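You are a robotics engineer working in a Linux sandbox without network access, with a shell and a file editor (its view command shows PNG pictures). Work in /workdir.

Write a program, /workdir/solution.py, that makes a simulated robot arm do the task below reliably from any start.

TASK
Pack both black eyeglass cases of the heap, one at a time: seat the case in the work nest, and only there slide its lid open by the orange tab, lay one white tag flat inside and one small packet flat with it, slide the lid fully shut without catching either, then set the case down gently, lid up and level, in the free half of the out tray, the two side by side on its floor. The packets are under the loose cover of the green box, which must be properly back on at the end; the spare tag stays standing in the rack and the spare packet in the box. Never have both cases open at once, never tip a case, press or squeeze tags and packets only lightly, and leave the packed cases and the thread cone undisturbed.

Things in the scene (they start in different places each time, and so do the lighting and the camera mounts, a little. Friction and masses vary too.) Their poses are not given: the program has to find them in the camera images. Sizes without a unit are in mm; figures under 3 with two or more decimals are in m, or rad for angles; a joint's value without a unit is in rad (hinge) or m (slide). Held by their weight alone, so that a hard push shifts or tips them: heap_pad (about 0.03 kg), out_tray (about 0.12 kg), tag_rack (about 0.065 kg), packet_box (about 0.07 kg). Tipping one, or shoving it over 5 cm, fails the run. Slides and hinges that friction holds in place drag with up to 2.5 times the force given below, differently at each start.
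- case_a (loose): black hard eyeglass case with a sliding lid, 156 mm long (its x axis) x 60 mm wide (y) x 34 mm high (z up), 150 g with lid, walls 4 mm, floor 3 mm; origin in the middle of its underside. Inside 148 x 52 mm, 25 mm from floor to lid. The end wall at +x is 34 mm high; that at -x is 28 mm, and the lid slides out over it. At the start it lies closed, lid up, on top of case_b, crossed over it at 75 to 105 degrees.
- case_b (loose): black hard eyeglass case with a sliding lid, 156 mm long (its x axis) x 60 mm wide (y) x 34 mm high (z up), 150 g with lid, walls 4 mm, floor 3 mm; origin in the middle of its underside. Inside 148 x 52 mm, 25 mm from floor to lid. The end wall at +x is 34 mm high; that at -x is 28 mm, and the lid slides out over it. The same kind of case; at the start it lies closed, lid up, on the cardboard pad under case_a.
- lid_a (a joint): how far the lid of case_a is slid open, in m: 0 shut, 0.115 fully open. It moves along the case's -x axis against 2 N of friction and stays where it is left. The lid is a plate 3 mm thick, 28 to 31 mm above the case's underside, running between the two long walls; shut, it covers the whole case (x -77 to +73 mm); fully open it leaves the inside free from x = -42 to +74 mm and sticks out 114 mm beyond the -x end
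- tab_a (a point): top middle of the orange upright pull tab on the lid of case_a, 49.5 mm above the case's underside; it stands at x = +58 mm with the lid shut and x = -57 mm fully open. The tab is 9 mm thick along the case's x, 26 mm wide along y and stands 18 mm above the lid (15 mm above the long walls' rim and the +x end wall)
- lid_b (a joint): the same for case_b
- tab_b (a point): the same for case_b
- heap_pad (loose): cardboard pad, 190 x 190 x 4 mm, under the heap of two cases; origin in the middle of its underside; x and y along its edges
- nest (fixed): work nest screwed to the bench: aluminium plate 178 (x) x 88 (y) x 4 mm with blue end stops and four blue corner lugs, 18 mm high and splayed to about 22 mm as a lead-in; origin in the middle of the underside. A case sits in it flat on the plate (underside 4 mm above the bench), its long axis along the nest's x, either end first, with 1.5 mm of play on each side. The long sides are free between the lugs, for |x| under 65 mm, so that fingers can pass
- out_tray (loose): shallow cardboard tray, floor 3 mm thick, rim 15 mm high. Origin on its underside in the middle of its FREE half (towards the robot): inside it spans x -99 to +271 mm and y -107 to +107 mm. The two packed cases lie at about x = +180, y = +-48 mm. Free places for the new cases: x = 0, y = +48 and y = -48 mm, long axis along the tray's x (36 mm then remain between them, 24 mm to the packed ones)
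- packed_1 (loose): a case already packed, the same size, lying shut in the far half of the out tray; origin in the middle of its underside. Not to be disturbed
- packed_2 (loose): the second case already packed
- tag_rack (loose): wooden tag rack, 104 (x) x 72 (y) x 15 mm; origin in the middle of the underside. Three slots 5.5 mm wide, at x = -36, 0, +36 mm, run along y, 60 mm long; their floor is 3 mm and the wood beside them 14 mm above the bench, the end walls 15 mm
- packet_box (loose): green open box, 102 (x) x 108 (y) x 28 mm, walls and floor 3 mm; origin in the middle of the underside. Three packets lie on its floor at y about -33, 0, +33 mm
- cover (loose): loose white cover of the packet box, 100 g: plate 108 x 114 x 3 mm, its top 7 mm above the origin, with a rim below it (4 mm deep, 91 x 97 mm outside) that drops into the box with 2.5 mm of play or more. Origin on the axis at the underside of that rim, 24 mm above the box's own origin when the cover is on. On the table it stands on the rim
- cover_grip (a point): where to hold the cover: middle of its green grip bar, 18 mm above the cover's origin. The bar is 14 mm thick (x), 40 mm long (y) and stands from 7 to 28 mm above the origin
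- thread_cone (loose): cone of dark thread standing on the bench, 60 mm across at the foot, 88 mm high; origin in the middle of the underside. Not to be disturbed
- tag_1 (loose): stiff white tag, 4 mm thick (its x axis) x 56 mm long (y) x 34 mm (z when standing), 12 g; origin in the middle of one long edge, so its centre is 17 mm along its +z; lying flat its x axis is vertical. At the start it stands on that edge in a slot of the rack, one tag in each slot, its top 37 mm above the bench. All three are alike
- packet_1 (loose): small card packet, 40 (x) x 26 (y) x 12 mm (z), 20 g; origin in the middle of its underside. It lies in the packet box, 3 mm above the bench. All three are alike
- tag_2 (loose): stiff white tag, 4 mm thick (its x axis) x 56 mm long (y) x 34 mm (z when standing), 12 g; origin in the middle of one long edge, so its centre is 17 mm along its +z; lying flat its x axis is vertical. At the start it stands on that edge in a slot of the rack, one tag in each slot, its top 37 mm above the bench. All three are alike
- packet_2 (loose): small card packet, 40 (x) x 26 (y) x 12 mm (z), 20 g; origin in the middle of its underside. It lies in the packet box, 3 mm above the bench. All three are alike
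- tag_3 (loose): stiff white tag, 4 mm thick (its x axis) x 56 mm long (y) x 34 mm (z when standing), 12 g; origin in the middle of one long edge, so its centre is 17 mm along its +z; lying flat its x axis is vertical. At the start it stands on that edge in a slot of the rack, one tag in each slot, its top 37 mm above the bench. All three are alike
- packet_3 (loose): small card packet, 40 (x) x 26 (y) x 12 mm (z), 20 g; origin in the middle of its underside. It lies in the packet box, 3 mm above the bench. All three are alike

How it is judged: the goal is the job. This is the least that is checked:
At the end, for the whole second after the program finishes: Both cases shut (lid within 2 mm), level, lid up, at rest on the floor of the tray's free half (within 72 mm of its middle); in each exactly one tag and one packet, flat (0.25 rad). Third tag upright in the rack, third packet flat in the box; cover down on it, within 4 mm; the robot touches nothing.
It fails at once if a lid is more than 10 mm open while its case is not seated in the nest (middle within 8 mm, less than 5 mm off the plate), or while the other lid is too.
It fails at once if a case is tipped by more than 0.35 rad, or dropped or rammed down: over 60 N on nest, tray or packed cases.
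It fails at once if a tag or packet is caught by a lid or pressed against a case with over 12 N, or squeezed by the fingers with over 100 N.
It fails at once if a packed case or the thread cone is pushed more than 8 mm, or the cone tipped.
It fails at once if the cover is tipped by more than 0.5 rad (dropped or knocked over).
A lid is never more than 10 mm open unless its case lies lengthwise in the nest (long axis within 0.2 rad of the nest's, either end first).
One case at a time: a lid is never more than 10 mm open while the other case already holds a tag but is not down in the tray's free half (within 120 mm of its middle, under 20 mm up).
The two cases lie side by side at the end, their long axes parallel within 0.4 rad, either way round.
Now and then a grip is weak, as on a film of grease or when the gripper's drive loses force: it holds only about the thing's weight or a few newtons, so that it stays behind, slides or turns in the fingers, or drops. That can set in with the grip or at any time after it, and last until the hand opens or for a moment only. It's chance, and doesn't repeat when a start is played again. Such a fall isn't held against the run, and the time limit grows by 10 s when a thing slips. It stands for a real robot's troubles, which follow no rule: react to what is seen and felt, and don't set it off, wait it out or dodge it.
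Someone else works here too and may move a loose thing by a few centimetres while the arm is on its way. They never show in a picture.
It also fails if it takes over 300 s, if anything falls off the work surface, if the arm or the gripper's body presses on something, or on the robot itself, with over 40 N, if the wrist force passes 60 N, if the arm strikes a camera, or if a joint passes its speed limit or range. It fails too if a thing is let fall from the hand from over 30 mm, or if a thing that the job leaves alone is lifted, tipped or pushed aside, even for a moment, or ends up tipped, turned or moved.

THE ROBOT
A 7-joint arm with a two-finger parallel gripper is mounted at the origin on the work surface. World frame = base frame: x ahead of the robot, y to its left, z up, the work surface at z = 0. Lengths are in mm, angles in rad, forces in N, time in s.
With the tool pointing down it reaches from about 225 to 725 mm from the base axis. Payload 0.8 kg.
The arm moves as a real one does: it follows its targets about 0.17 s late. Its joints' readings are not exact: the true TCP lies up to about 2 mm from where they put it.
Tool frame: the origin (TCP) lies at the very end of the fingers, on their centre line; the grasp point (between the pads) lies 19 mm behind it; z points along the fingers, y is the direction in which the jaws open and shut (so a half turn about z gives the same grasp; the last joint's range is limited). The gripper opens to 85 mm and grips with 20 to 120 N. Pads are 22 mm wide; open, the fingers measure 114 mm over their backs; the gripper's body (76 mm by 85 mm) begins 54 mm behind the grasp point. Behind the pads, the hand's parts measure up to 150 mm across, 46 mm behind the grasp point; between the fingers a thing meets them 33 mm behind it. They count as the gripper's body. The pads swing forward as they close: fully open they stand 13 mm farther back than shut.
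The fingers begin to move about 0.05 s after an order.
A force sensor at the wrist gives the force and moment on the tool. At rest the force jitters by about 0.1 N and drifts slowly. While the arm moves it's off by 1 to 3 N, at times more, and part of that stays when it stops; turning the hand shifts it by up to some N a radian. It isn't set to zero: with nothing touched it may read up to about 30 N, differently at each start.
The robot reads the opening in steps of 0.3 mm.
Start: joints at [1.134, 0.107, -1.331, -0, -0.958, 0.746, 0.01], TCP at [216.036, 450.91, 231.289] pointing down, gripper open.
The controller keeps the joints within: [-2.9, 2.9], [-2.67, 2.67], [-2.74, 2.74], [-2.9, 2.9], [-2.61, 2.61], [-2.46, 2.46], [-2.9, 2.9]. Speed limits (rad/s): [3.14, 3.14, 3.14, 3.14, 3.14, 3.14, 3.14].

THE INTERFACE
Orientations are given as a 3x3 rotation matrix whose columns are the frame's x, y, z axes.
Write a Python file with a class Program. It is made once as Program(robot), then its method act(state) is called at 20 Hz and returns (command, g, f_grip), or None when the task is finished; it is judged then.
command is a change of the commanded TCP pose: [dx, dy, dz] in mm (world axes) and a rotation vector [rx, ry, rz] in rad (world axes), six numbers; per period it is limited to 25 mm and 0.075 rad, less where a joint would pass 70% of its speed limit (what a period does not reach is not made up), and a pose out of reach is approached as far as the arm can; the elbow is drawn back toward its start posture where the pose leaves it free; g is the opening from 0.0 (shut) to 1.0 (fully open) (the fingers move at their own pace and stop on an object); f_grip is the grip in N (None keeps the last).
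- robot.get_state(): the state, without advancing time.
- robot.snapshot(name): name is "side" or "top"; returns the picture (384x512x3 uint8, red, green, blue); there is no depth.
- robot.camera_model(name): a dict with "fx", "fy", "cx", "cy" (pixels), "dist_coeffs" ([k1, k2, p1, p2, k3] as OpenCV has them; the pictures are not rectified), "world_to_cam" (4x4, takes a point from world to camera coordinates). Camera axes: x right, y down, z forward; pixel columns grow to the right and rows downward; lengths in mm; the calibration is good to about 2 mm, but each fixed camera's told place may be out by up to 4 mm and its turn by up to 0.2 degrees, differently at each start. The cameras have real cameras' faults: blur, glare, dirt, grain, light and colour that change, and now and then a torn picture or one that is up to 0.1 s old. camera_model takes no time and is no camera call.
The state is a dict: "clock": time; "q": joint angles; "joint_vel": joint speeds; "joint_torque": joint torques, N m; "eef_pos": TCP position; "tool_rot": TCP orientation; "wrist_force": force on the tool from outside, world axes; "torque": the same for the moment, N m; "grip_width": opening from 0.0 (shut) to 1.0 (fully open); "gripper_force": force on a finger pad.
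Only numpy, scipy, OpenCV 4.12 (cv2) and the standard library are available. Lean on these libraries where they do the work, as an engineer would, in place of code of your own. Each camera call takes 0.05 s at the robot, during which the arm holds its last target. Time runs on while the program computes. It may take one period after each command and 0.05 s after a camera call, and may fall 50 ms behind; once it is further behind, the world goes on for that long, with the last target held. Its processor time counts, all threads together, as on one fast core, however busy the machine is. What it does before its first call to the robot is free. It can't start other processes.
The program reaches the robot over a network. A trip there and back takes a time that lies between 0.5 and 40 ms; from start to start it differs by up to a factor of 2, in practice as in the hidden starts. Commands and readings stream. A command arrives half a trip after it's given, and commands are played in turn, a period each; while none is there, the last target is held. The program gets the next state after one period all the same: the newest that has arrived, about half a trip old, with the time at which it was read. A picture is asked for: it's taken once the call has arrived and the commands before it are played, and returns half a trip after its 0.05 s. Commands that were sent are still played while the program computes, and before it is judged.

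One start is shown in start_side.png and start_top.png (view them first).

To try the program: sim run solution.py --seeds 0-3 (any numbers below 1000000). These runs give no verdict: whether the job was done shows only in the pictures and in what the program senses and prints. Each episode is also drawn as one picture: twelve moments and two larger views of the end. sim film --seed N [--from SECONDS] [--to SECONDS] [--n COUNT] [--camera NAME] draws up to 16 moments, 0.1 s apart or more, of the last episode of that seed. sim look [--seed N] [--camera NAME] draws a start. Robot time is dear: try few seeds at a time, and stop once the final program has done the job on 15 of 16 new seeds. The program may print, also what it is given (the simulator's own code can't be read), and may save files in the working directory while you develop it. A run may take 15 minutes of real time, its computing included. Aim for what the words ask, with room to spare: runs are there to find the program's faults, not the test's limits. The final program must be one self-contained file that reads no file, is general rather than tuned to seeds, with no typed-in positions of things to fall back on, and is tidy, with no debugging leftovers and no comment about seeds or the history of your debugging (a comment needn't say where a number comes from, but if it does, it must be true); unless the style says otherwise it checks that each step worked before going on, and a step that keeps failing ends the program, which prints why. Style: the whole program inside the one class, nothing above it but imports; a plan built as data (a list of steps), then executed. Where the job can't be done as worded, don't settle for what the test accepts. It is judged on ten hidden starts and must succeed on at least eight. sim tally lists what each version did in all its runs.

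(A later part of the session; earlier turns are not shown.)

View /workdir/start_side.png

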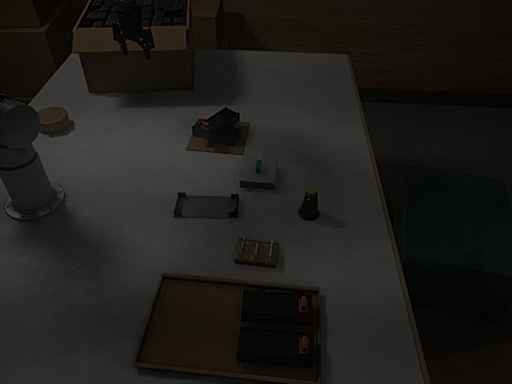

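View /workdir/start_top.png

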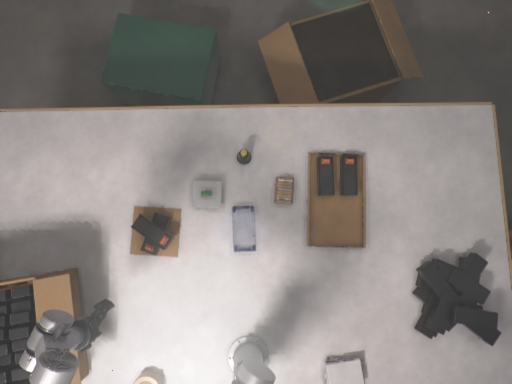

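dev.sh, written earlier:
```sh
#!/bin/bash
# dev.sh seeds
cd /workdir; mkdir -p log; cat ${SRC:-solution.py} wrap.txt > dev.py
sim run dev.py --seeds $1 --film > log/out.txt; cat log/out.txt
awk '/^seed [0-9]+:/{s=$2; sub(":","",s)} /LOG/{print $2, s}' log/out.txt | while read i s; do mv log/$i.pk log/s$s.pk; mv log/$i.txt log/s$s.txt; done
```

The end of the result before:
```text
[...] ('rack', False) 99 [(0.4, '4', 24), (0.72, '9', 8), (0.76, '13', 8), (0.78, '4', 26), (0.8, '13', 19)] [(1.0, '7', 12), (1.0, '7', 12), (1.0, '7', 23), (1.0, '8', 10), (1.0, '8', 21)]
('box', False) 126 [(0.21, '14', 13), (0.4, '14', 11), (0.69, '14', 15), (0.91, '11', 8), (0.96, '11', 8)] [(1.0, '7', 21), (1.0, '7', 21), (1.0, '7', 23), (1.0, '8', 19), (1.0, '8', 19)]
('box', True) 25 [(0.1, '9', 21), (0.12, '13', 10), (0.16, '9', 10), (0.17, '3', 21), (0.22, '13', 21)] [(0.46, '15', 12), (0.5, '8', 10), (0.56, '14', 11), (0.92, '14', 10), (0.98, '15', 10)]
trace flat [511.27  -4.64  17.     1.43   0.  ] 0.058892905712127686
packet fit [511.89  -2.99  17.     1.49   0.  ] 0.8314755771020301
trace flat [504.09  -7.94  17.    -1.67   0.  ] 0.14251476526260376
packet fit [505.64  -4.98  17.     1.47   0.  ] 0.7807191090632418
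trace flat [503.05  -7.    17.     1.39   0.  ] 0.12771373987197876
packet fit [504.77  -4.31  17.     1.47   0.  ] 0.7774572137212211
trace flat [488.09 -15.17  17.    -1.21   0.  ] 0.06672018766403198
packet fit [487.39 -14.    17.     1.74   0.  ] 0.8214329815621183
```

```bash
cd /workdir && cat -n solution.py | sed -n 1,620p
```

```bash
cd /workdir && cat h.py wrap.txt dev.sh inject.txt; ls; ls log; sim tally
```

```text
     1	import cv2
     2	import numpy as np
     3	from scipy.optimize import minimize
     4	from scipy.spatial.transform import Rotation
     5	
     6	
     7	class Program:
     8	    """Packs both eyeglass cases of the heap.
     9	
    10	    A pose, of a thing or of the tool, is (x, y, z, yaw, pitch). The tool points down at pitch 0
    11	    and pitches about the axis of its jaws. Steps and motions are generators that yield one
    12	    command a period. Every step checks its result; one that fails is run again, and then begins
    13	    by finding out where things have ended up.
    14	    """
    15	
    16	    class Setback(Exception):
    17	        """A step did not work out."""
    18	
    19	    TRIES = 5
    20	    PERIOD = 0.05
    21	    LAG = 5  # periods by which the arm trails its commands
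    22	    STROKE = 85.0
    23	    WRIST_RANGE = 2.75
    24	
    25	    # Shapes are lists of boxes: (x0, x1, y0, y1, z0, z1, material).
    26	    CASE = [(-78, 78, -30, 30, 0, 31, "black"), (-78, 78, -30, -26, 31, 34, "black"),
    27	            (-78, 78, 26, 30, 31, 34, "black"), (74, 78, -26, 26, 31, 34, "black"),
    28	            (44, 70, -18, 18, 31, 32, "orange"), (53.5, 62.5, -13, 13, 32, 49.5, "orange")]
    29	    OPEN_CASE = [(-74, 74, -26, 26, 0, 3, "black"), (-78, 78, -30, -26, 0, 34, "black"),
    30	                 (-78, 78, 26, 30, 0, 34, "black"), (74, 78, -26, 26, 0, 34, "black"),
    31	                 (-190, -40, -26, 26, 28, 31, "black"),
    32	                 (-69, -43, -18, 18, 31, 32, "orange"), (-59.5, -50.5, -13, 13, 32, 49.5, "orange")]
    33	    NEST = [(-89, 89, -44, 44, 0, 4, "metal"),
    34	            (80, 86, -32, 32, 4, 20, "blue"), (-86, -80, -32, 32, 4, 20, "blue"),
    35	            (65, 87, 32, 40, 4, 21, "blue"), (65, 87, -40, -32, 4, 21, "blue"),
    36	            (-87, -65, 32, 40, 4, 21, "blue"), (-87, -65, -40, -32, 4, 21, "blue")]
    37	    TRAY = [(-102, 274, -110, 110, 0, 3, "card"),
    38	            (-102, 274, -110, -107, 3, 15, "card"), (-102, 274, 107, 110, 3, 15, "card"),
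    39	            (-102, -99, -107, 107, 3, 15, "card"), (271, 274, -107, 107, 3, 15, "card")]
    40	    BOX = [(-48, 48, -51, 51, 0, 3, "green"),
    41	           (-51, 51, -54, -51, 0, 28, "green"), (-51, 51, 51, 54, 0, 28, "green"),
    42	           (-51, -48, -51, 51, 0, 28, "green"), (48, 51, -51, 51, 0, 28, "green")]
    43	    COVER = [(-54, 54, -57, 57, 4, 7, "white"), (-7, 7, -20, 20, 7, 28, "bar")]
    44	    PAD = [(-95, 95, -95, 95, 0, 4, "card")]
    45	    RACK = [(-52, 52, -36, 36, 0, 14.5, "wood")]
    46	    # Tags and packets ("items") have their origin in the middle and y along their length,
    47	    # and lie flat at pitch 0.
    48	    TAG = [(-17, 17, -28, 28, -2, 2, "tag")]
    49	    PACKET = [(-13, 13, -20, 20, -6, 6, "packet"), (-13, 13, 1, 10, 6, 6.1, "band"),
    50	              (-7, 7, -17, -9, 6, 6.1, "label")]
    51	
    52	    # Along a case: the tab with the lid shut and open, and the middle of the opening.
    53	    TAB_SHUT, TAB_OPEN, MOUTH = 58, -56, 16
    54	    NEST_PLAY = 1.5
    55	
    56	    # The part of the bench that is searched (x0, x1, y0, y1), and the cell size of its maps.
    57	    AREA = (180.0, 810.0, -540.0, 540.0)
    58	    CELL = 3.0
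    59	    LENS_BLUR = {"top": 0.75, "side": 0.45}
    60	    FINE = 3  # models are painted this many times finer than the pictures
    61	    GOOD_MATCH = 0.45
    62	    ALONG, ACROSS, UP, YAW, PITCH = range(5)
    63	    PLANAR = (ALONG, ACROSS, YAW)
    64	
    65	    def __init__(self, robot):
    66	        cv2.setNumThreads(1)
    67	        self.robot = robot
    68	        self.state = robot.get_state()
    69	        self.cameras = {name: dict(robot.camera_model(name)) for name in self.LENS_BLUR}
    70	        self.views = {}  # camera: (picture, mask of what the arm leaves clear, colour levels)
    71	        self.before = None  # the views from before the present item was touched
    72	        self.home = None  # where that item was then: on the bench, and within its rack or box
    73	        self.sightings = {}
    74	        self.pose, self.shape = {}, {}
    75	        self.rides_on = {}  # things that move with another thing
    76	        self.parking = self.tab_left_at = None
    77	        self.bench = 0.0  # the height that the arm reads at the bench
    78	        self.target = self.tool()
    79	        self.owed = np.zeros(6)  # commanded motion that the arm has missed
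    80	        self.opening, self.squeeze = self.STROKE, 20.0
    81	        self.held, self.held_width, self.held_offset = None, 0.0, None
    82	        self.retrying = False
    83	
    84	        self.plan = [(self.survey,), (self.calibrate,), (self.uncover,)]
    85	        for case, tag, packet in (("case_a", "tag_1", "packet_2"), ("case_b", "tag_2", "packet_3")):
    86	            self.plan += [(self.seat, case), (self.open_lid, case), (self.lay, tag, case),
    87	                          (self.lay, packet, case), (self.shut_lid, case), (self.stow, case)]
    88	        self.plan += [(self.cover_up,), (self.review,)]
    89	        self.flow = self.execute()
    90	
    91	    def act(self, state):
    92	        self.state = state
    93	        command = next(self.flow, None)
    94	        if command is None:
    95	            return None
    96	        return command, min(max(self.opening / self.STROKE, 0.0), 1.0), self.squeeze
    97	
    98	    def execute(self):
    99	        for step, *args in self.plan:
   100	            title = " ".join([step.__name__, *args])
   101	            for attempt in range(self.TRIES):
   102	                self.retrying = attempt > 0
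   103	                try:
   104	                    if self.retrying:
   105	                        yield from self.back_off()
   106	                    yield from step(*args)
   107	                    break
   108	                except self.Setback as why:
   109	                    print(f"{self.state['clock']:.0f} s, {title}: {why}")
   110	            else:
   111	                print(f"Stopped: {title} failed {self.TRIES} times.")
   112	                return
   113	        print(f"Done after {self.state['clock']:.0f} s.")
   114	
   115	    def require(self, condition, complaint):
   116	        if not condition:
   117	            raise self.Setback(complaint)
   118	
   119	    def note(self, *a):
   120	        pass
   121	
   122	    # ------------------------------------------------------------------ steps
   123	
   124	    def survey(self):
   125	        """Find everything while the arm is still out of the way."""
   126	        yield from self.wait(1)
   127	        self.look()
   128	        self.pose, self.rides_on = {}, {}
   129	        askew = np.arange(-0.6, 0.61, 0.075)
   130	        self.add("nest", self.NEST, self.spot("nest", 0, askew))
   131	        self.add("cover", self.COVER, self.spot("cover", 24, askew, lead="top"))
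   132	        self.add("box", self.BOX, self.at("cover", z=-24), "cover")
   133	        self.add("tray", self.TRAY, self.spot("tray", 0, askew / 2.5, lead="top"))
   134	        for name, y in (("packed_1", 48), ("packed_2", -48)):
   135	            yaws = self.pose["tray"][3] + np.add.outer([0, np.pi], np.arange(-0.1, 0.11, 0.05)).ravel()
   136	            self.add(name, self.CASE, self.spot(name, 3, yaws, self.at("tray", 180, y), 18, "top"))
   137	        self.add("pad", self.PAD, self.spot("pad", 0, np.arange(-0.8, 0.8, 0.1)))
   138	        self.add("rack", self.RACK, self.spot("rack", 0, askew))
   139	        for name, x in (("tag_1", -36), ("tag_2", 0), ("tag_3", 36)):
   140	            self.add(name, self.TAG, self.at("rack", x, 0, 20, pitch=-np.pi / 2), "rack")
   141	        heap = self.pose["pad"]
   142	        self.add("case_a", self.CASE, self.spot("case_a", 38, np.arange(-np.pi, np.pi, 0.1), heap, 70))
   143	        crossed = self.pose["case_a"][3] + np.add.outer([-np.pi / 2, np.pi / 2], np.arange(-0.3, 0.31, 0.1))
   144	        self.add("case_b", self.CASE, self.spot("case_b", 4, crossed.ravel(), heap, 60))
   145	        for name in ("pad", "nest"):
   146	            self.put(name, self.fit(name, cameras=["top"])[0])
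   147	        self.sightings = {name: {camera: self.fit(name, cameras=[camera])[0] for camera in self.cameras}
   148	                          for name in ("nest", "cover", "rack", "case_a", "case_b", "packed_1", "packed_2")}
   149	        self.note('sight', {n: (s['top'] - s['side'])[[0, 1, 3]] for n, s in self.sightings.items()})
   150	
   151	    def calibrate(self):
   152	        """Feel where the nest really is, then correct both cameras to agree with the arm."""
   153	        def touch(start, end):
   154	            yield from self.move(self.at("nest", *start))
   155	            return self.local("nest", (yield from self.feel(self.at("nest", *end))))
   156	        self.opening = 0.0
   157	        yield from self.travel(self.at("nest", -52, 0, 35), 120)
   158	        yield from self.settle()
   159	        plate = (yield from touch((-52, 0, 10), (-52, 0, -2)))[2] - 4
   160	        self.bench += plate
   161	        self.target[2] -= plate
   162	        near = (yield from touch((-54, 0, 10), (-82, 0, 10)))[0]
   163	        far = (yield from touch((near + 132, 0, 10), (near + 145, 0, 10)))[0]
   164	        left = (yield from touch((far - 3, 8, 10), (far - 3, 38, 10)))[1]
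   165	        right = (yield from touch((far - 3, left - 35, 10), (far - 3, left - 50, 10)))[1]
   166	        yield from self.move(self.at("nest", far - 8, (left + right) / 2, 14))
   167	        self.note('touch', near, far, left, right, 'spans', far - near, left - right, 'bench', self.bench)
   168	        self.require(abs(far - near - 137) < 3 and abs(left - right - 40) < 3, "the nest feels the wrong size")
   169	        felt = self.at("nest", (near + far) / 2, (left + right) / 2)
   170	        self.register(felt)
   171	        correction = (felt - self.pose["nest"]) * [1, 1, 0, 0, 0]
   172	        self.pose = {name: pose + correction for name, pose in self.pose.items()}
   173	        for name in [*self.sightings, "tray"]:
   174	            self.put(name, self.fit(name)[0])
   175	        self.note('nest', self.pose['nest'] - felt)
   176	        self.pose["nest"][:2] = felt[:2]
   177	        self.rides_on.update(packed_1="tray", packed_2="tray")
   178	        routes = [(self.pose[name], 90) for name in ("pad", "tray", "rack", "box")]
   179	        lid_track = [(self.at("nest", -200), 50)]
   180	        self.parking = self.free_spot("cover", self.pose["box"], 105, routes + lid_track)
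   181	
   182	    def uncover(self):
   183	        """Lift the cover off the box and stand it on the bench."""
   184	        yield from self.take_cover()
   185	        self.rides_on.pop("box", None)
   186	        yield from self.park_cover()
   187	        self.look()
   188	        self.locate("cover", slack=2.5)
   189	        self.require(np.hypot(*(self.pose["cover"][:2] - self.parking)) < 60, "the cover is not in its place")
   190	        packets = {"packet_1": -33, "packet_2": 0, "packet_3": 33}
   191	        for name, y in packets.items():
   192	            self.add(name, self.PACKET, self.at("box", 0, y, 9, np.pi / 2), "box")
   193	        self.locate("box")
   194	        for name in packets:
   195	            self.put(name, self.fit(name)[0])
   196	            self.note(name, self.local('box', self.pose[name]))
   197	
   198	    def seat(self, case):
   199	        """Seat a case in the nest, its lid to open towards the robot if the wrist can turn it so."""
   200	        if self.retrying:
   201	            yield from self.hunt(case)
   202	        place = self.same_way_round(self.at("nest", z=4), case)
   203	        if self.is_at(case, place, 3.5, 0.04) and self.pose[case][2] < 7:
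   204	            self.pose[case] = place
   205	            return
   206	        place = self.at("nest", z=4)
   207	        if abs(self.wrapped(self.wrist(self.pose[case]))) > self.WRIST_RANGE:
   208	            place = self.half_turn(place)
   209	        yield from self.take_case(case, place)
   210	        yield from self.carry(place, 30)
   211	        self.gauge(case)
   212	        rest = yield from self.insert(place, 22, 10)
   213	        yield from self.let_go(76, 70)
   214	        self.look()
   215	        self.locate(case)
   216	        self.note('seated', rest, self.local('nest', self.pose[case]))
   217	        self.require(rest < 10 and self.is_at(case, place, 6, 0.06), "the case is not down in the nest")
   218	        self.pose[case] = place
   219	
   220	    def open_lid(self, case):
   221	        if self.retrying:
   222	            yield from self.stand_back()
   223	        yield from self.slide(case, self.tab_position(case) if self.retrying else self.TAB_SHUT, self.TAB_OPEN)
   224	        self.tab_left_at = self.local(case, self.tool())[0]
   225	        yield from self.let_go(24, 30)
   226	        yield from self.stand_back()
   227	        self.require(self.tab_position(case) < self.TAB_OPEN + 6, "the lid is not fully open")
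   228	        self.shape[case] = self.OPEN_CASE
   229	
   230	    def lay(self, item, case):
   231	        """Lay a tag or a packet flat in the open case."""
   232	        holder = "rack" if item.startswith("tag") else "box"
   233	        if self.retrying:
   234	            yield from self.stand_back()
   235	            if self.before and not self.stayed_home(item, holder):
   236	                self.trace(item, 150)
   237	            if self.lies_in(item, case):
   238	                return
   239	        else:
   240	            self.before = None
   241	        if item in self.rides_on:
   242	            self.locate(holder)
   243	            if holder == "box":
   244	                self.locate(item, radius=30)
   245	            self.before = dict(self.views)
   246	            self.home = self.pose[item], self.local(holder, self.pose[item])
   247	            yield from self.approach(holder, lambda: self.item_grasp(item, case), self.size(item)[1] + 13)
   248	        else:
   249	            yield from self.free_ends(item)
   250	            length = self.size(item)[1]
   251	            roomy = self.fingers_fit(item, self.item_tips(item, case), length + 24)
   252	            self.opening = length + (24 if roomy else 14)
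   253	            yield from self.travel(self.raised(self.item_grasp(item, case), 50), 100)
   254	        yield from self.take_item(item, case)
   255	        yield from self.lower_item(item, case)
   256	        yield from self.stand_back()
   257	        self.rides_on.pop(item, None)
   258	        self.trace(item, 40)
   259	        self.require(self.lies_in(item, case), f"{item} is not lying flat in the case")
   260	
   261	    def shut_lid(self, case):
   262	        """Slide the lid nearly shut, then press it home, which takes the case to the nest's end stop."""
< truncated lines 263-363 >
...start, 0, 38)
   364	        self.opening = 26.0
   365	        yield from self.travel(self.raised(grasp, 18), 66)
   366	        yield from self.wait(self.LAG)
   367	        rest = self.force()
   368	        yield from self.grip("tab", self.facing(grasp), 9, 20, 14)
   369	        axis = self.spin(self.pose[case][3])[:, 0]
   370	        shares = np.diff(self.ramp(int(abs(end - start) / 45 / self.PERIOD) + 4, 0.15))
   371	        for share in [*shares, *[0] * 20]:
   372	            load = self.force() - rest
   373	            drag = load @ axis
   374	            if abs(drag) > 9.5:
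   375	                yield from self.recoil()
   376	                raise self.Setback("the lid is stuck")
   377	            across = load - drag * axis
   378	            give = 0.03 * (across - np.clip(across, -1, 1))
   379	            yield from self.step(self.target + [*(axis * (end - start) * share + give), 0, 0])
   380	            if not share and abs(self.local(case, self.tool())[0] - end) < 0.6:
   381	                break
   382	        self.note('slide', self.force() - rest, self.local(case, self.tool()))
   383	
   384	    def item_tips(self, item, case):
   385	        """Where to take an item by its ends. For one on edge the hand leans back, so that leaning
   386	        the other way in the case brings the item close to flat."""
   387	        width, _, thickness = self.size(item)
   388	        pitch = self.pose[item][4]
   389	        if pitch > -0.5:
   390	            tips = self.at(item, z=-0.27 * thickness, pitch=-pitch)
   391	        else:
   392	            room = 0.25 if self.inside(item, case) or self.inside(item, "box") else 0.7
   393	            tips = self.at(item, width / 2 - 12, pitch=np.clip(pitch + 0.87, -room, 0) - pitch)
   394	        if self.inside(item, case):
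   395	            x, y, z = self.local(case, tips)[:3]
   396	            tips[:3] = self.at(case, x, np.clip(y, -10, 10), z)[:3]
   397	        return tips
   398	
   399	    def item_grasp(self, item, case):
   400	        return self.reaching(self.item_tips(item, case), self.size(item)[1])
   401	
   402	    def free_ends(self, item):
   403	        """If a fallen item lies with an end too near something, take it by its sides to clear bench."""
   404	        width, length, thickness = self.size(item)
   405	        tips = self.at(item, z=-0.27 * thickness, yaw=np.pi / 2, pitch=-self.pose[item][4])
   406	        if (self.pose[item][4] < -0.5 or self.fingers_fit(item, self.at(item, z=-0.27 * thickness), length + 14)
   407	                or not self.fingers_fit(item, tips, width + 10)):
   408	            return
   409	        spot = np.array([*self.free_spot(item, tips, length / 2 + 30), thickness / 2, self.pose[item][3], 0])
   410	        grasp = self.reaching(tips, width)
   411	        self.opening = width + 14
   412	        yield from self.travel(self.raised(grasp, 50), 100)
   413	        yield from self.grip(item, self.facing(grasp), width, 20, 30)
   414	        yield from self.carry(spot, 8)
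   415	        yield from self.creep(self.holding(self.raised(spot, 0.5)), 10, 2)
   416	        yield from self.let_go(width + 14, 30)
   417	        self.pose[item] = spot
   418	
   419	    def take_item(self, item, case):
   420	        """Lift an item clear of its surroundings."""
   421	        grasp = self.facing(self.item_grasp(item, case))
   422	        yield from self.grip(item, grasp, self.size(item)[1], 20, 26, spare=0.3 * self.size(item)[2])
   423	        yield from self.lift(26)
   424	
   425	    def lower_item(self, item, case):
   426	        """Bring the held item's lower edge down to just above its bed, and let it settle flat."""
   427	        width, length, thickness = self.size(item)
   428	        pitch = self.pose[item][4]
   429	        lean = -self.target[4] * np.cos(self.held_offset[3])
   430	        pitch = min(pitch + lean + (0.35 if pitch < -0.5 else 0), 0)
   431	        x, y, bed = self.MOUTH, 0, 3
   432	        for tag in self.contents(case):
   433	            if tag != item:
   434	                x, y = np.clip(self.local(case, self.pose[tag])[:2], (self.MOUTH - 12, -4), (self.MOUTH + 12, 4))
   435	                bed = 7
   436	        height = bed + 1.5 - width / 2 * np.sin(pitch) + thickness / 2 * np.cos(pitch)
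   437	        inset = width / 2 * (1 - np.cos(pitch))
   438	        place = min((self.holding(self.at(case, x, y - side * inset, height, side * np.pi / 2, pitch))
   439	                     for side in (1, -1)), key=lambda pose: abs(self.wrist(pose) + self.state["q"][6]))
   440	        yield from self.travel(self.raised(place, 42), 86, either_way=False)
   441	        yield from self.settle(1.0)
   442	        yield from self.creep(self.raised(place, 14), 25, 2.5)
   443	        early = yield from self.creep(place, 10, 2)
   444	        self.note('lower', early, self.local(case, self.tool()))
   445	        yield from self.let_go(length + 10, 60)
   446	
   447	    def approach(self, name, grasp, opening, either_way=True):
   448	        """Hover over a grasp until a fresh look shows the thing still under the hand."""
   449	        self.opening = float(opening)
   450	        for _ in range(self.TRIES):
   451	            aim = grasp()
   452	            yield from self.travel(self.raised(aim, 62), 100, either_way)
   453	            yield from self.wait(self.LAG)
   454	            self.look()
   455	            self.locate(name, slack=2.5, only_if_sure=self.retrying)
   456	            self.note('approach', name, grasp() - aim)
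   457	            if np.hypot(*(grasp() - aim)[:2]) < 10:
   458	                return
   459	        raise self.Setback(f"{name} does not stay in one place")
   460	
   461	    def grip(self, name, grasp, width, squeeze, guarded, spare=0):
   462	        """Lower the open fingers round a thing, the last stretch by feel, and close them.
   463	        They may stop up to spare mm short."""
   464	        self.held_width = width
   465	        yield from self.move(self.raised(grasp, guarded + 4))
   466	        yield from self.settle(1.5)
   467	        if (yield from self.creep(grasp, 35, 4)):
   468	            self.require(self.tool()[2] - grasp[2] < spare, "the fingers landed on something")
   469	            yield from self.move(self.raised(self.target, min(spare / 2, 4)))
   470	        yield from self.settle()
   471	        yield from self.close_on(width, squeeze)
   472	        self.note('grip', self.width(), self.state['gripper_force'], self.tool() - grasp)
   473	        self.require(abs(self.width() - width) < 4, f"gripped {self.width():.0f} mm, not {width:.0f} mm")
   474	        self.held, self.held_width = name, self.width()
   475	        if name in self.pose:
   476	            self.remember_grip(self.pose[name])
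   477	
   478	    def remember_grip(self, pose):
   479	        """Note how the held thing sits in the hand; the jaws have centred and squared it."""
   480	        tool = self.tool()
   481	        yaw = np.round((pose[3] - tool[3]) / (np.pi / 2)) * np.pi / 2
   482	        position = self.spin(*tool[3:]).T @ (pose - tool)[:3] * [1, 0, 1]
   483	        self.held_offset = np.array([*position, yaw, pose[4] - tool[4] * np.cos(yaw)])
   484	
   485	    def in_hand(self):
   486	        tool, offset = self.tool(), self.held_offset
   487	        return np.array([*(tool[:3] + self.spin(*tool[3:]) @ offset[:3]),
   488	                         tool[3] + offset[3], offset[4] + tool[4] * np.cos(offset[3])])
   489	
   490	    def holding(self, place):
   491	        """The tool pose that puts the held thing at place."""
   492	        offset = self.held_offset
   493	        yaw, pitch = place[3] - offset[3], (place[4] - offset[4]) * np.cos(offset[3])
   494	        return self.within_range(np.array([*(place[:3] - self.spin(yaw, pitch) @ offset[:3]), yaw, pitch]))
   495	
   496	    def gauge(self, case):
   497	        """See how the held case hangs. Small differences are as likely the camera's as the grip's."""
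   498	        self.look()
   499	        seen, match = self.fit(case, (self.ALONG, self.UP, self.PITCH))
   500	        change = seen - self.pose[case]
   501	        self.note('gauge', self.local(case, seen), match)
   502	        self.require(match > 0.2, "the case is not hanging in the hand as it should")
   503	        change[:2] *= 0.5 if np.hypot(*change[:2]) < 4 else 1
   504	        change[2] *= change[2] < -4
   505	        change[4] *= abs(change[4]) > 0.05
   506	        self.remember_grip(self.pose[case] + change)
   507	
   508	    def lift(self, height):
   509	        """Rise slowly at first: the joints do not break loose together, which swings the hand aside."""
   510	        top = self.raised(self.target, height)
   511	        for _ in range(int(min(height, 8) / 0.6)):
   512	            yield from self.step(self.raised(self.target, 0.6))
   513	        yield from self.move(top, speed=100)
   514	
   515	    def carry(self, place, hover):
   516	        """Bring the held thing over place, no higher than the things on the way call for."""
   517	        now = self.pose[self.held][2]
   518	        height = max(self.headroom(self.held, place) + 16, place[2] + hover)
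   519	        if height > now:
   520	            yield from self.lift(height - now)
   521	        yield from self.move(self.holding(self.raised(place, max(height, now) - place[2])), speed=280)
   522	        yield from self.move(self.holding(self.raised(place, hover)), speed=100)
   523	        yield from self.settle()
   524	
   525	    def set_down(self, place, guarded):
   526	        """Lower the held thing until it bears on something; return how far above place that is."""
   527	        yield from self.move(self.holding(self.raised(place, guarded)), speed=100)
   528	        yield from self.settle()
   529	        if not (yield from self.creep(self.holding(self.raised(place, 3)), 22, 5)):
   530	            yield from self.creep(self.holding(self.raised(place, -6)), 8, 4)
   531	        rest = self.pose[self.held][2] - place[2]
   532	        self.pose[self.held][2] = place[2]
   533	        return rest
   534	
   535	    def insert(self, place, guarded, tolerance):
   536	        """Set the held thing into a recess; if it rests on the rim, try a little to each side."""
   537	        for x, y in ((0, 0), (0, 3), (0, -3), (3, 0), (-3, 0)):
   538	            if x or y:
   539	                yield from self.move(self.raised(self.target, 3))
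   540	            rest = yield from self.set_down(place + [*(self.spin(place[3]) @ [x, y, 0]), 0, 0], guarded)
   541	            self.note('insert', x, y, rest)
   542	            if rest < tolerance:
   543	                break
   544	        return rest
   545	
   546	    def let_go(self, opening, lift):
   547	        self.held = None
   548	        yield from self.set_jaws(opening)
   549	        yield from self.move(self.raised(self.target, 15), speed=60)
   550	        yield from self.move(self.raised(self.target, lift - 15))
   551	        yield from self.wait(self.LAG)
   552	
   553	    def hunt(self, name):
   554	        """Find a case or the cover that may have fallen. If it does not lie level, feel how it lies."""
   555	        was = self.pose[name]
   556	        yield from self.stand_back(-0.8 * np.sign(was[1]) if np.hypot(*was[:2]) < 430 else 0.0)
   557	        if name == "cover":
   558	            levels, probes, top = (0, 24), [0], 28
   559	            rough = self.spot(name, 12, was[3] + np.arange(-1.5, 1.51, 0.1), was, 150, "top")
   560	        else:
   561	            levels, probes, top = (0, 4, 22, 38), [-35, 25], 31
   562	            rough = self.find_case(name, 12, was)
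   563	        options = []
   564	        for z in levels:
   565	            self.put(name, self.lifted_to(rough, z))
   566	            options.append(self.fit(name))
   567	        pose, match = max(options, key=lambda option: option[1])
   568	        self.note('hunt', options)
   569	        self.put(name, pose if match > self.GOOD_MATCH else rough)
   570	        if match > self.GOOD_MATCH:
   571	            return
   572	        self.opening = 0.0
   573	        heights = []
   574	        for x in probes:
   575	            start = heights[-1] + 22 if heights else 80
   576	            above = self.at(name, x, 0, start - rough[2])
   577	            yield from self.travel(above, start + 5 if heights else 100)
   578	            heights.append((yield from self.feel(self.raised(above, top - 5 - start), 15, 2.5))[2])
   579	        yield from self.move(self.raised(self.target, 25))
   580	        slope = (heights[-1] - heights[0]) / max(probes[-1] - probes[0], 1)
   581	        self.put(name, self.lifted_to(rough, max(heights[0] - slope * probes[0] - top, 0)))
   582	        self.pose[name][4] = -np.arctan(slope)
   583	        self.put(name, self.fit(name, cameras=["top"])[0])
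   584	        self.note('felt', heights, self.pose[name])
   585	
   586	    def back_off(self):
   587	        """After a setback, put down whatever is still in the hand, and rise clear."""
   588	        if self.held in self.pose:
   589	            yield from self.creep(self.raised(self.target, -self.target[2]), 15, 3)
   590	        yield from self.let_go(max(self.width(), self.held_width + 12), max(110 - self.target[2], 15))
   591	
   592	    def stand_back(self, bearing=0.0):
   593	        """Draw the arm back towards its base, out of both cameras' way, and look."""
   594	        self.opening = 40.0
   595	        yield from self.travel(np.array([*(self.spin(bearing) @ [310, 0, 110]), bearing + np.pi / 2, 0]), 85)
   596	        yield from self.wait(self.LAG)
   597	        self.look()
   598	
   599	    # ----------------------------------------------------------------- motion
   600	
   601	    def tool(self):
   602	        """The measured tool pose, its height counted from the bench."""
   603	        rot, (x, y, z) = self.state["tool_rot"], self.state["eef_pos"]
   604	        yaw, pitch = np.arctan2(rot[0, 1], -rot[1, 1]), np.arctan2(-rot[2, 0], -rot[2, 2])
   605	        return self.within_range(np.array([x, y, z - self.bench, yaw, pitch]))
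   606	
   607	    def width(self):
   608	        return self.state["grip_width"] * self.STROKE
   609	
   610	    def force(self):
   611	        return np.array(self.state["wrist_force"])
   612	
   613	    def step(self, pose):
   614	        """Command the next tool pose, and keep track of what the fingers hold."""
   615	        turn = Rotation.from_matrix(self.frame(pose) @ self.frame(self.target).T).as_rotvec()
   616	        repaid = self.owed / max(1, np.linalg.norm(self.owed / [2, 2, 2, 0.01, 0.01, 0.01]))
   617	        self.owed = self.owed - repaid
   618	        command = np.concatenate([pose[:3] - self.target[:3], turn]) + repaid
   619	        self.target = np.array(pose, float)
   620	        yield command
```

```text
from draw import *
import re,glob
R={}
for s in ['3','4','6','7','8','9','10','11','12','13','14','15']:
    txt=open(f'log/s{s}.txt').read().split('\n');looks=[];cur=None
    for l in txt:
        if 'LOOK' in l:cur=int(l.split()[-1])
        if 'spot tab ' in l or ('spot tab_' in l) or 'trace flat' in l: looks.append(cur)
    looks=sorted(set(looks))
    for i,j in zip(looks,looks[1:]):
        a=load(s,i)
        for item in [n for n in a.pose if n in a.rides_on and n.startswith(('tag','packet'))]:
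            b=load(s,j)
            if item not in b.pose or 'case' in str(b.held) or j-i>3:continue
            h=a.rides_on[item];gone=np.linalg.norm((b.pose[item]-a.pose[item])[:3])>5
            if np.hypot(*b.local(h,a.pose[item])[:2])>50: continue
            b.before=a.views;b.home=a.pose[item],a.local(h,a.pose[item]);b.rides_on[item]=h;b.locate=lambda *a,**k:0
            b.note=lambda t,x:R.setdefault((h,bool(gone)),[]).append((round(float(x),2),s,j));b.stayed_home(item,h)
for k,v in R.items():v.sort();print(k,len(v),v[:5],v[-5:])

import pickle as _pk, os as _os, time as _t, traceback as _tb, copy as _cp
np.set_printoptions(precision=2,suppress=True,linewidth=200)
_Base=Program
class Program(_Base):
    def __init__(s,robot):
        s.L=[];s.looks=[];s.txt=[]
        super().__init__(robot)
        s.inj=eval(open('/workdir/inject.txt').read());s.t0=None;s.until=0
        s.id='%d'%(abs(s.state['wrist_force'][0])*1e4)
    def note(s,*a):
        s.txt.append('%.1f '%s.state['clock']+' '.join('%.2f'%x if isinstance(x,(float,np.floating)) else str(x) for x in a))
    def look(s,*a,**k):
        super().look(*a,**k)
        s.note('LOOK',len(s.looks))
        s.looks.append(dict(state=s.state,img={c:cv2.imencode('.png',np.clip(v[0][60:,80:440]*140+.5,0,255).astype(np.uint8),[cv2.IMWRITE_PNG_COMPRESSION,0])[1] for c,v in s.views.items()},clear={c:np.packbits(v[1]>0) for c,v in s.views.items()},
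           at=_cp.deepcopy({k:v for k,v in s.__dict__.items() if k in('cameras','pose','shape','bench','rides_on','held','target','held_offset','home','retrying')})))
    def require(s,c,m):
        if not c: s.note('FAIL',m)
        super().require(c,m)
    def act(s,st):
        try: r=super().act(st)
        except Exception: print(_tb.format_exc()); r=None
        if r is not None:
            if s.held is None: s.t0=None
            elif s.t0 is None:
                s.t0=st['clock']
                s.cur=s.inj[s.held].pop(0) if s.inj.get(s.held) else None
            if s.t0 is not None and s.cur is not None and st['clock']-s.t0>s.cur:
                s.cur=None;s.until=st['clock']+.25;s.w=s.width()+4;s.note('INJECT',s.held,s.tool())
            if st['clock']<s.until: r=(r[0],s.w/85,r[2])
        s.L.append((st,s.target.copy(),s.opening))
        if r is None or st['clock']>295:
            open(f'/workdir/log/{s.id}.txt','w').write('\n'.join(s.txt)+'\n');print('LOG',s.id)
            _os.makedirs(f'/workdir/log/{s.id}',exist_ok=True);_pk.dump(s.L,open(f'/workdir/log/{s.id}/L.pk','wb'))
            for i,k in enumerate(s.looks):_pk.dump(k,open(f'/workdir/log/{s.id}/{i}.pk','wb'))
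            return None
        return r
#!/bin/bash
# dev.sh seeds
cd /workdir; mkdir -p log; cat ${SRC:-solution.py} wrap.txt > dev.py
sim run dev.py --seeds $1 --film > log/out.txt; cat log/out.txt
awk '/^seed [0-9]+:/{s=$2; sub(":","",s)} /LOG/{print $2, s}' log/out.txt | while read i s; do rm -rf log/s$s; mv log/$i log/s$s; mv log/$i.txt log/s$s.txt; done
{'cover':[None,3.9],'case_a':[None,2.2],'packet_2':[0.95],'tag_2':[4.6]}
d.py
data
dev.py
dev.sh
draw.py
e1.py
exp.pk
exp.py
fits.pk
h.py
init.pk
inject.txt
log
m2.py
mock.py
o.png
o2.png
pics
probe.py
solution.py
start_side.png
start_top.png
t1.py
t2.py
t3.py
tr.py
v.py
v1.py
vis.py
wrap.txt
out.txt
s0.txt
s1
s1.txt
s10
s10.txt
s11
s11.txt
s12
s12.txt
s13
s13.txt
s14
s14.txt
s15
s15.txt
s2
s2.txt
s3
s3.txt
s4
s4.txt
s5
s5.txt
s6
s6.txt
s7
s7.txt
s8
s8.txt
s9
s9.txt
versions 1-1: 2 runs
version 2, probe.py: 16 runs, on seeds 2-17; peak wrist force 1 N, highest fall 0 mm, largest shift of a thing to be left alone 0 mm
version 3, exp.py: 1 runs, on seeds 0; peak wrist force 12 N, highest fall 0 mm, largest shift of a thing to be left alone 0 mm
version 4, dev.py: 1 runs, on seeds 0; peak wrist force 1 N, highest fall 0 mm, largest shift of a thing to be left alone 0 mm
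version 5, dev.py: 1 runs, on seeds 0; peak wrist force 16 N, highest fall 0 mm, largest shift of a thing to be left alone 0 mm
version 6, dev.py: 1 runs, on seeds 0; peak wrist force 12 N, highest fall 7 mm, largest shift of a thing to be left alone 1 mm
version 7, dev.py: 3 runs, on seeds 1-3; peak wrist force 28 N, highest fall 12 mm, largest shift of a thing to be left alone 1 mm
version 8, dev.py: 2 runs, on seeds 2-3; peak wrist force 10 N, highest fall 1 mm, largest shift of a thing to be left alone 0 mm
version 9, dev.py: 2 runs, on seeds 4-5; peak wrist force 13 N, highest fall 37 mm, largest shift of a thing to be left alone 0 mm
version 10, dev.py: 2 runs, on seeds 4-5; peak wrist force 24 N, highest fall 66 mm, largest shift of a thing to be left alone 0 mm
version 11, dev.py: 4 runs, on seeds 6-9; peak wrist force 10 N, highest fall 1 mm, largest shift of a thing to be left alone 2 mm
version 12, dev.py: 4 runs, on seeds 10-13; peak wrist force 11 N, highest fall 12 mm, largest shift of a thing to be left alone 3 mm
version 13, dev.py: 2 runs, on seeds 14-15; peak wrist force 19 N, highest fall 41 mm, largest shift of a thing to be left alone 3 mm
The program as it stands hasn't run.
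```

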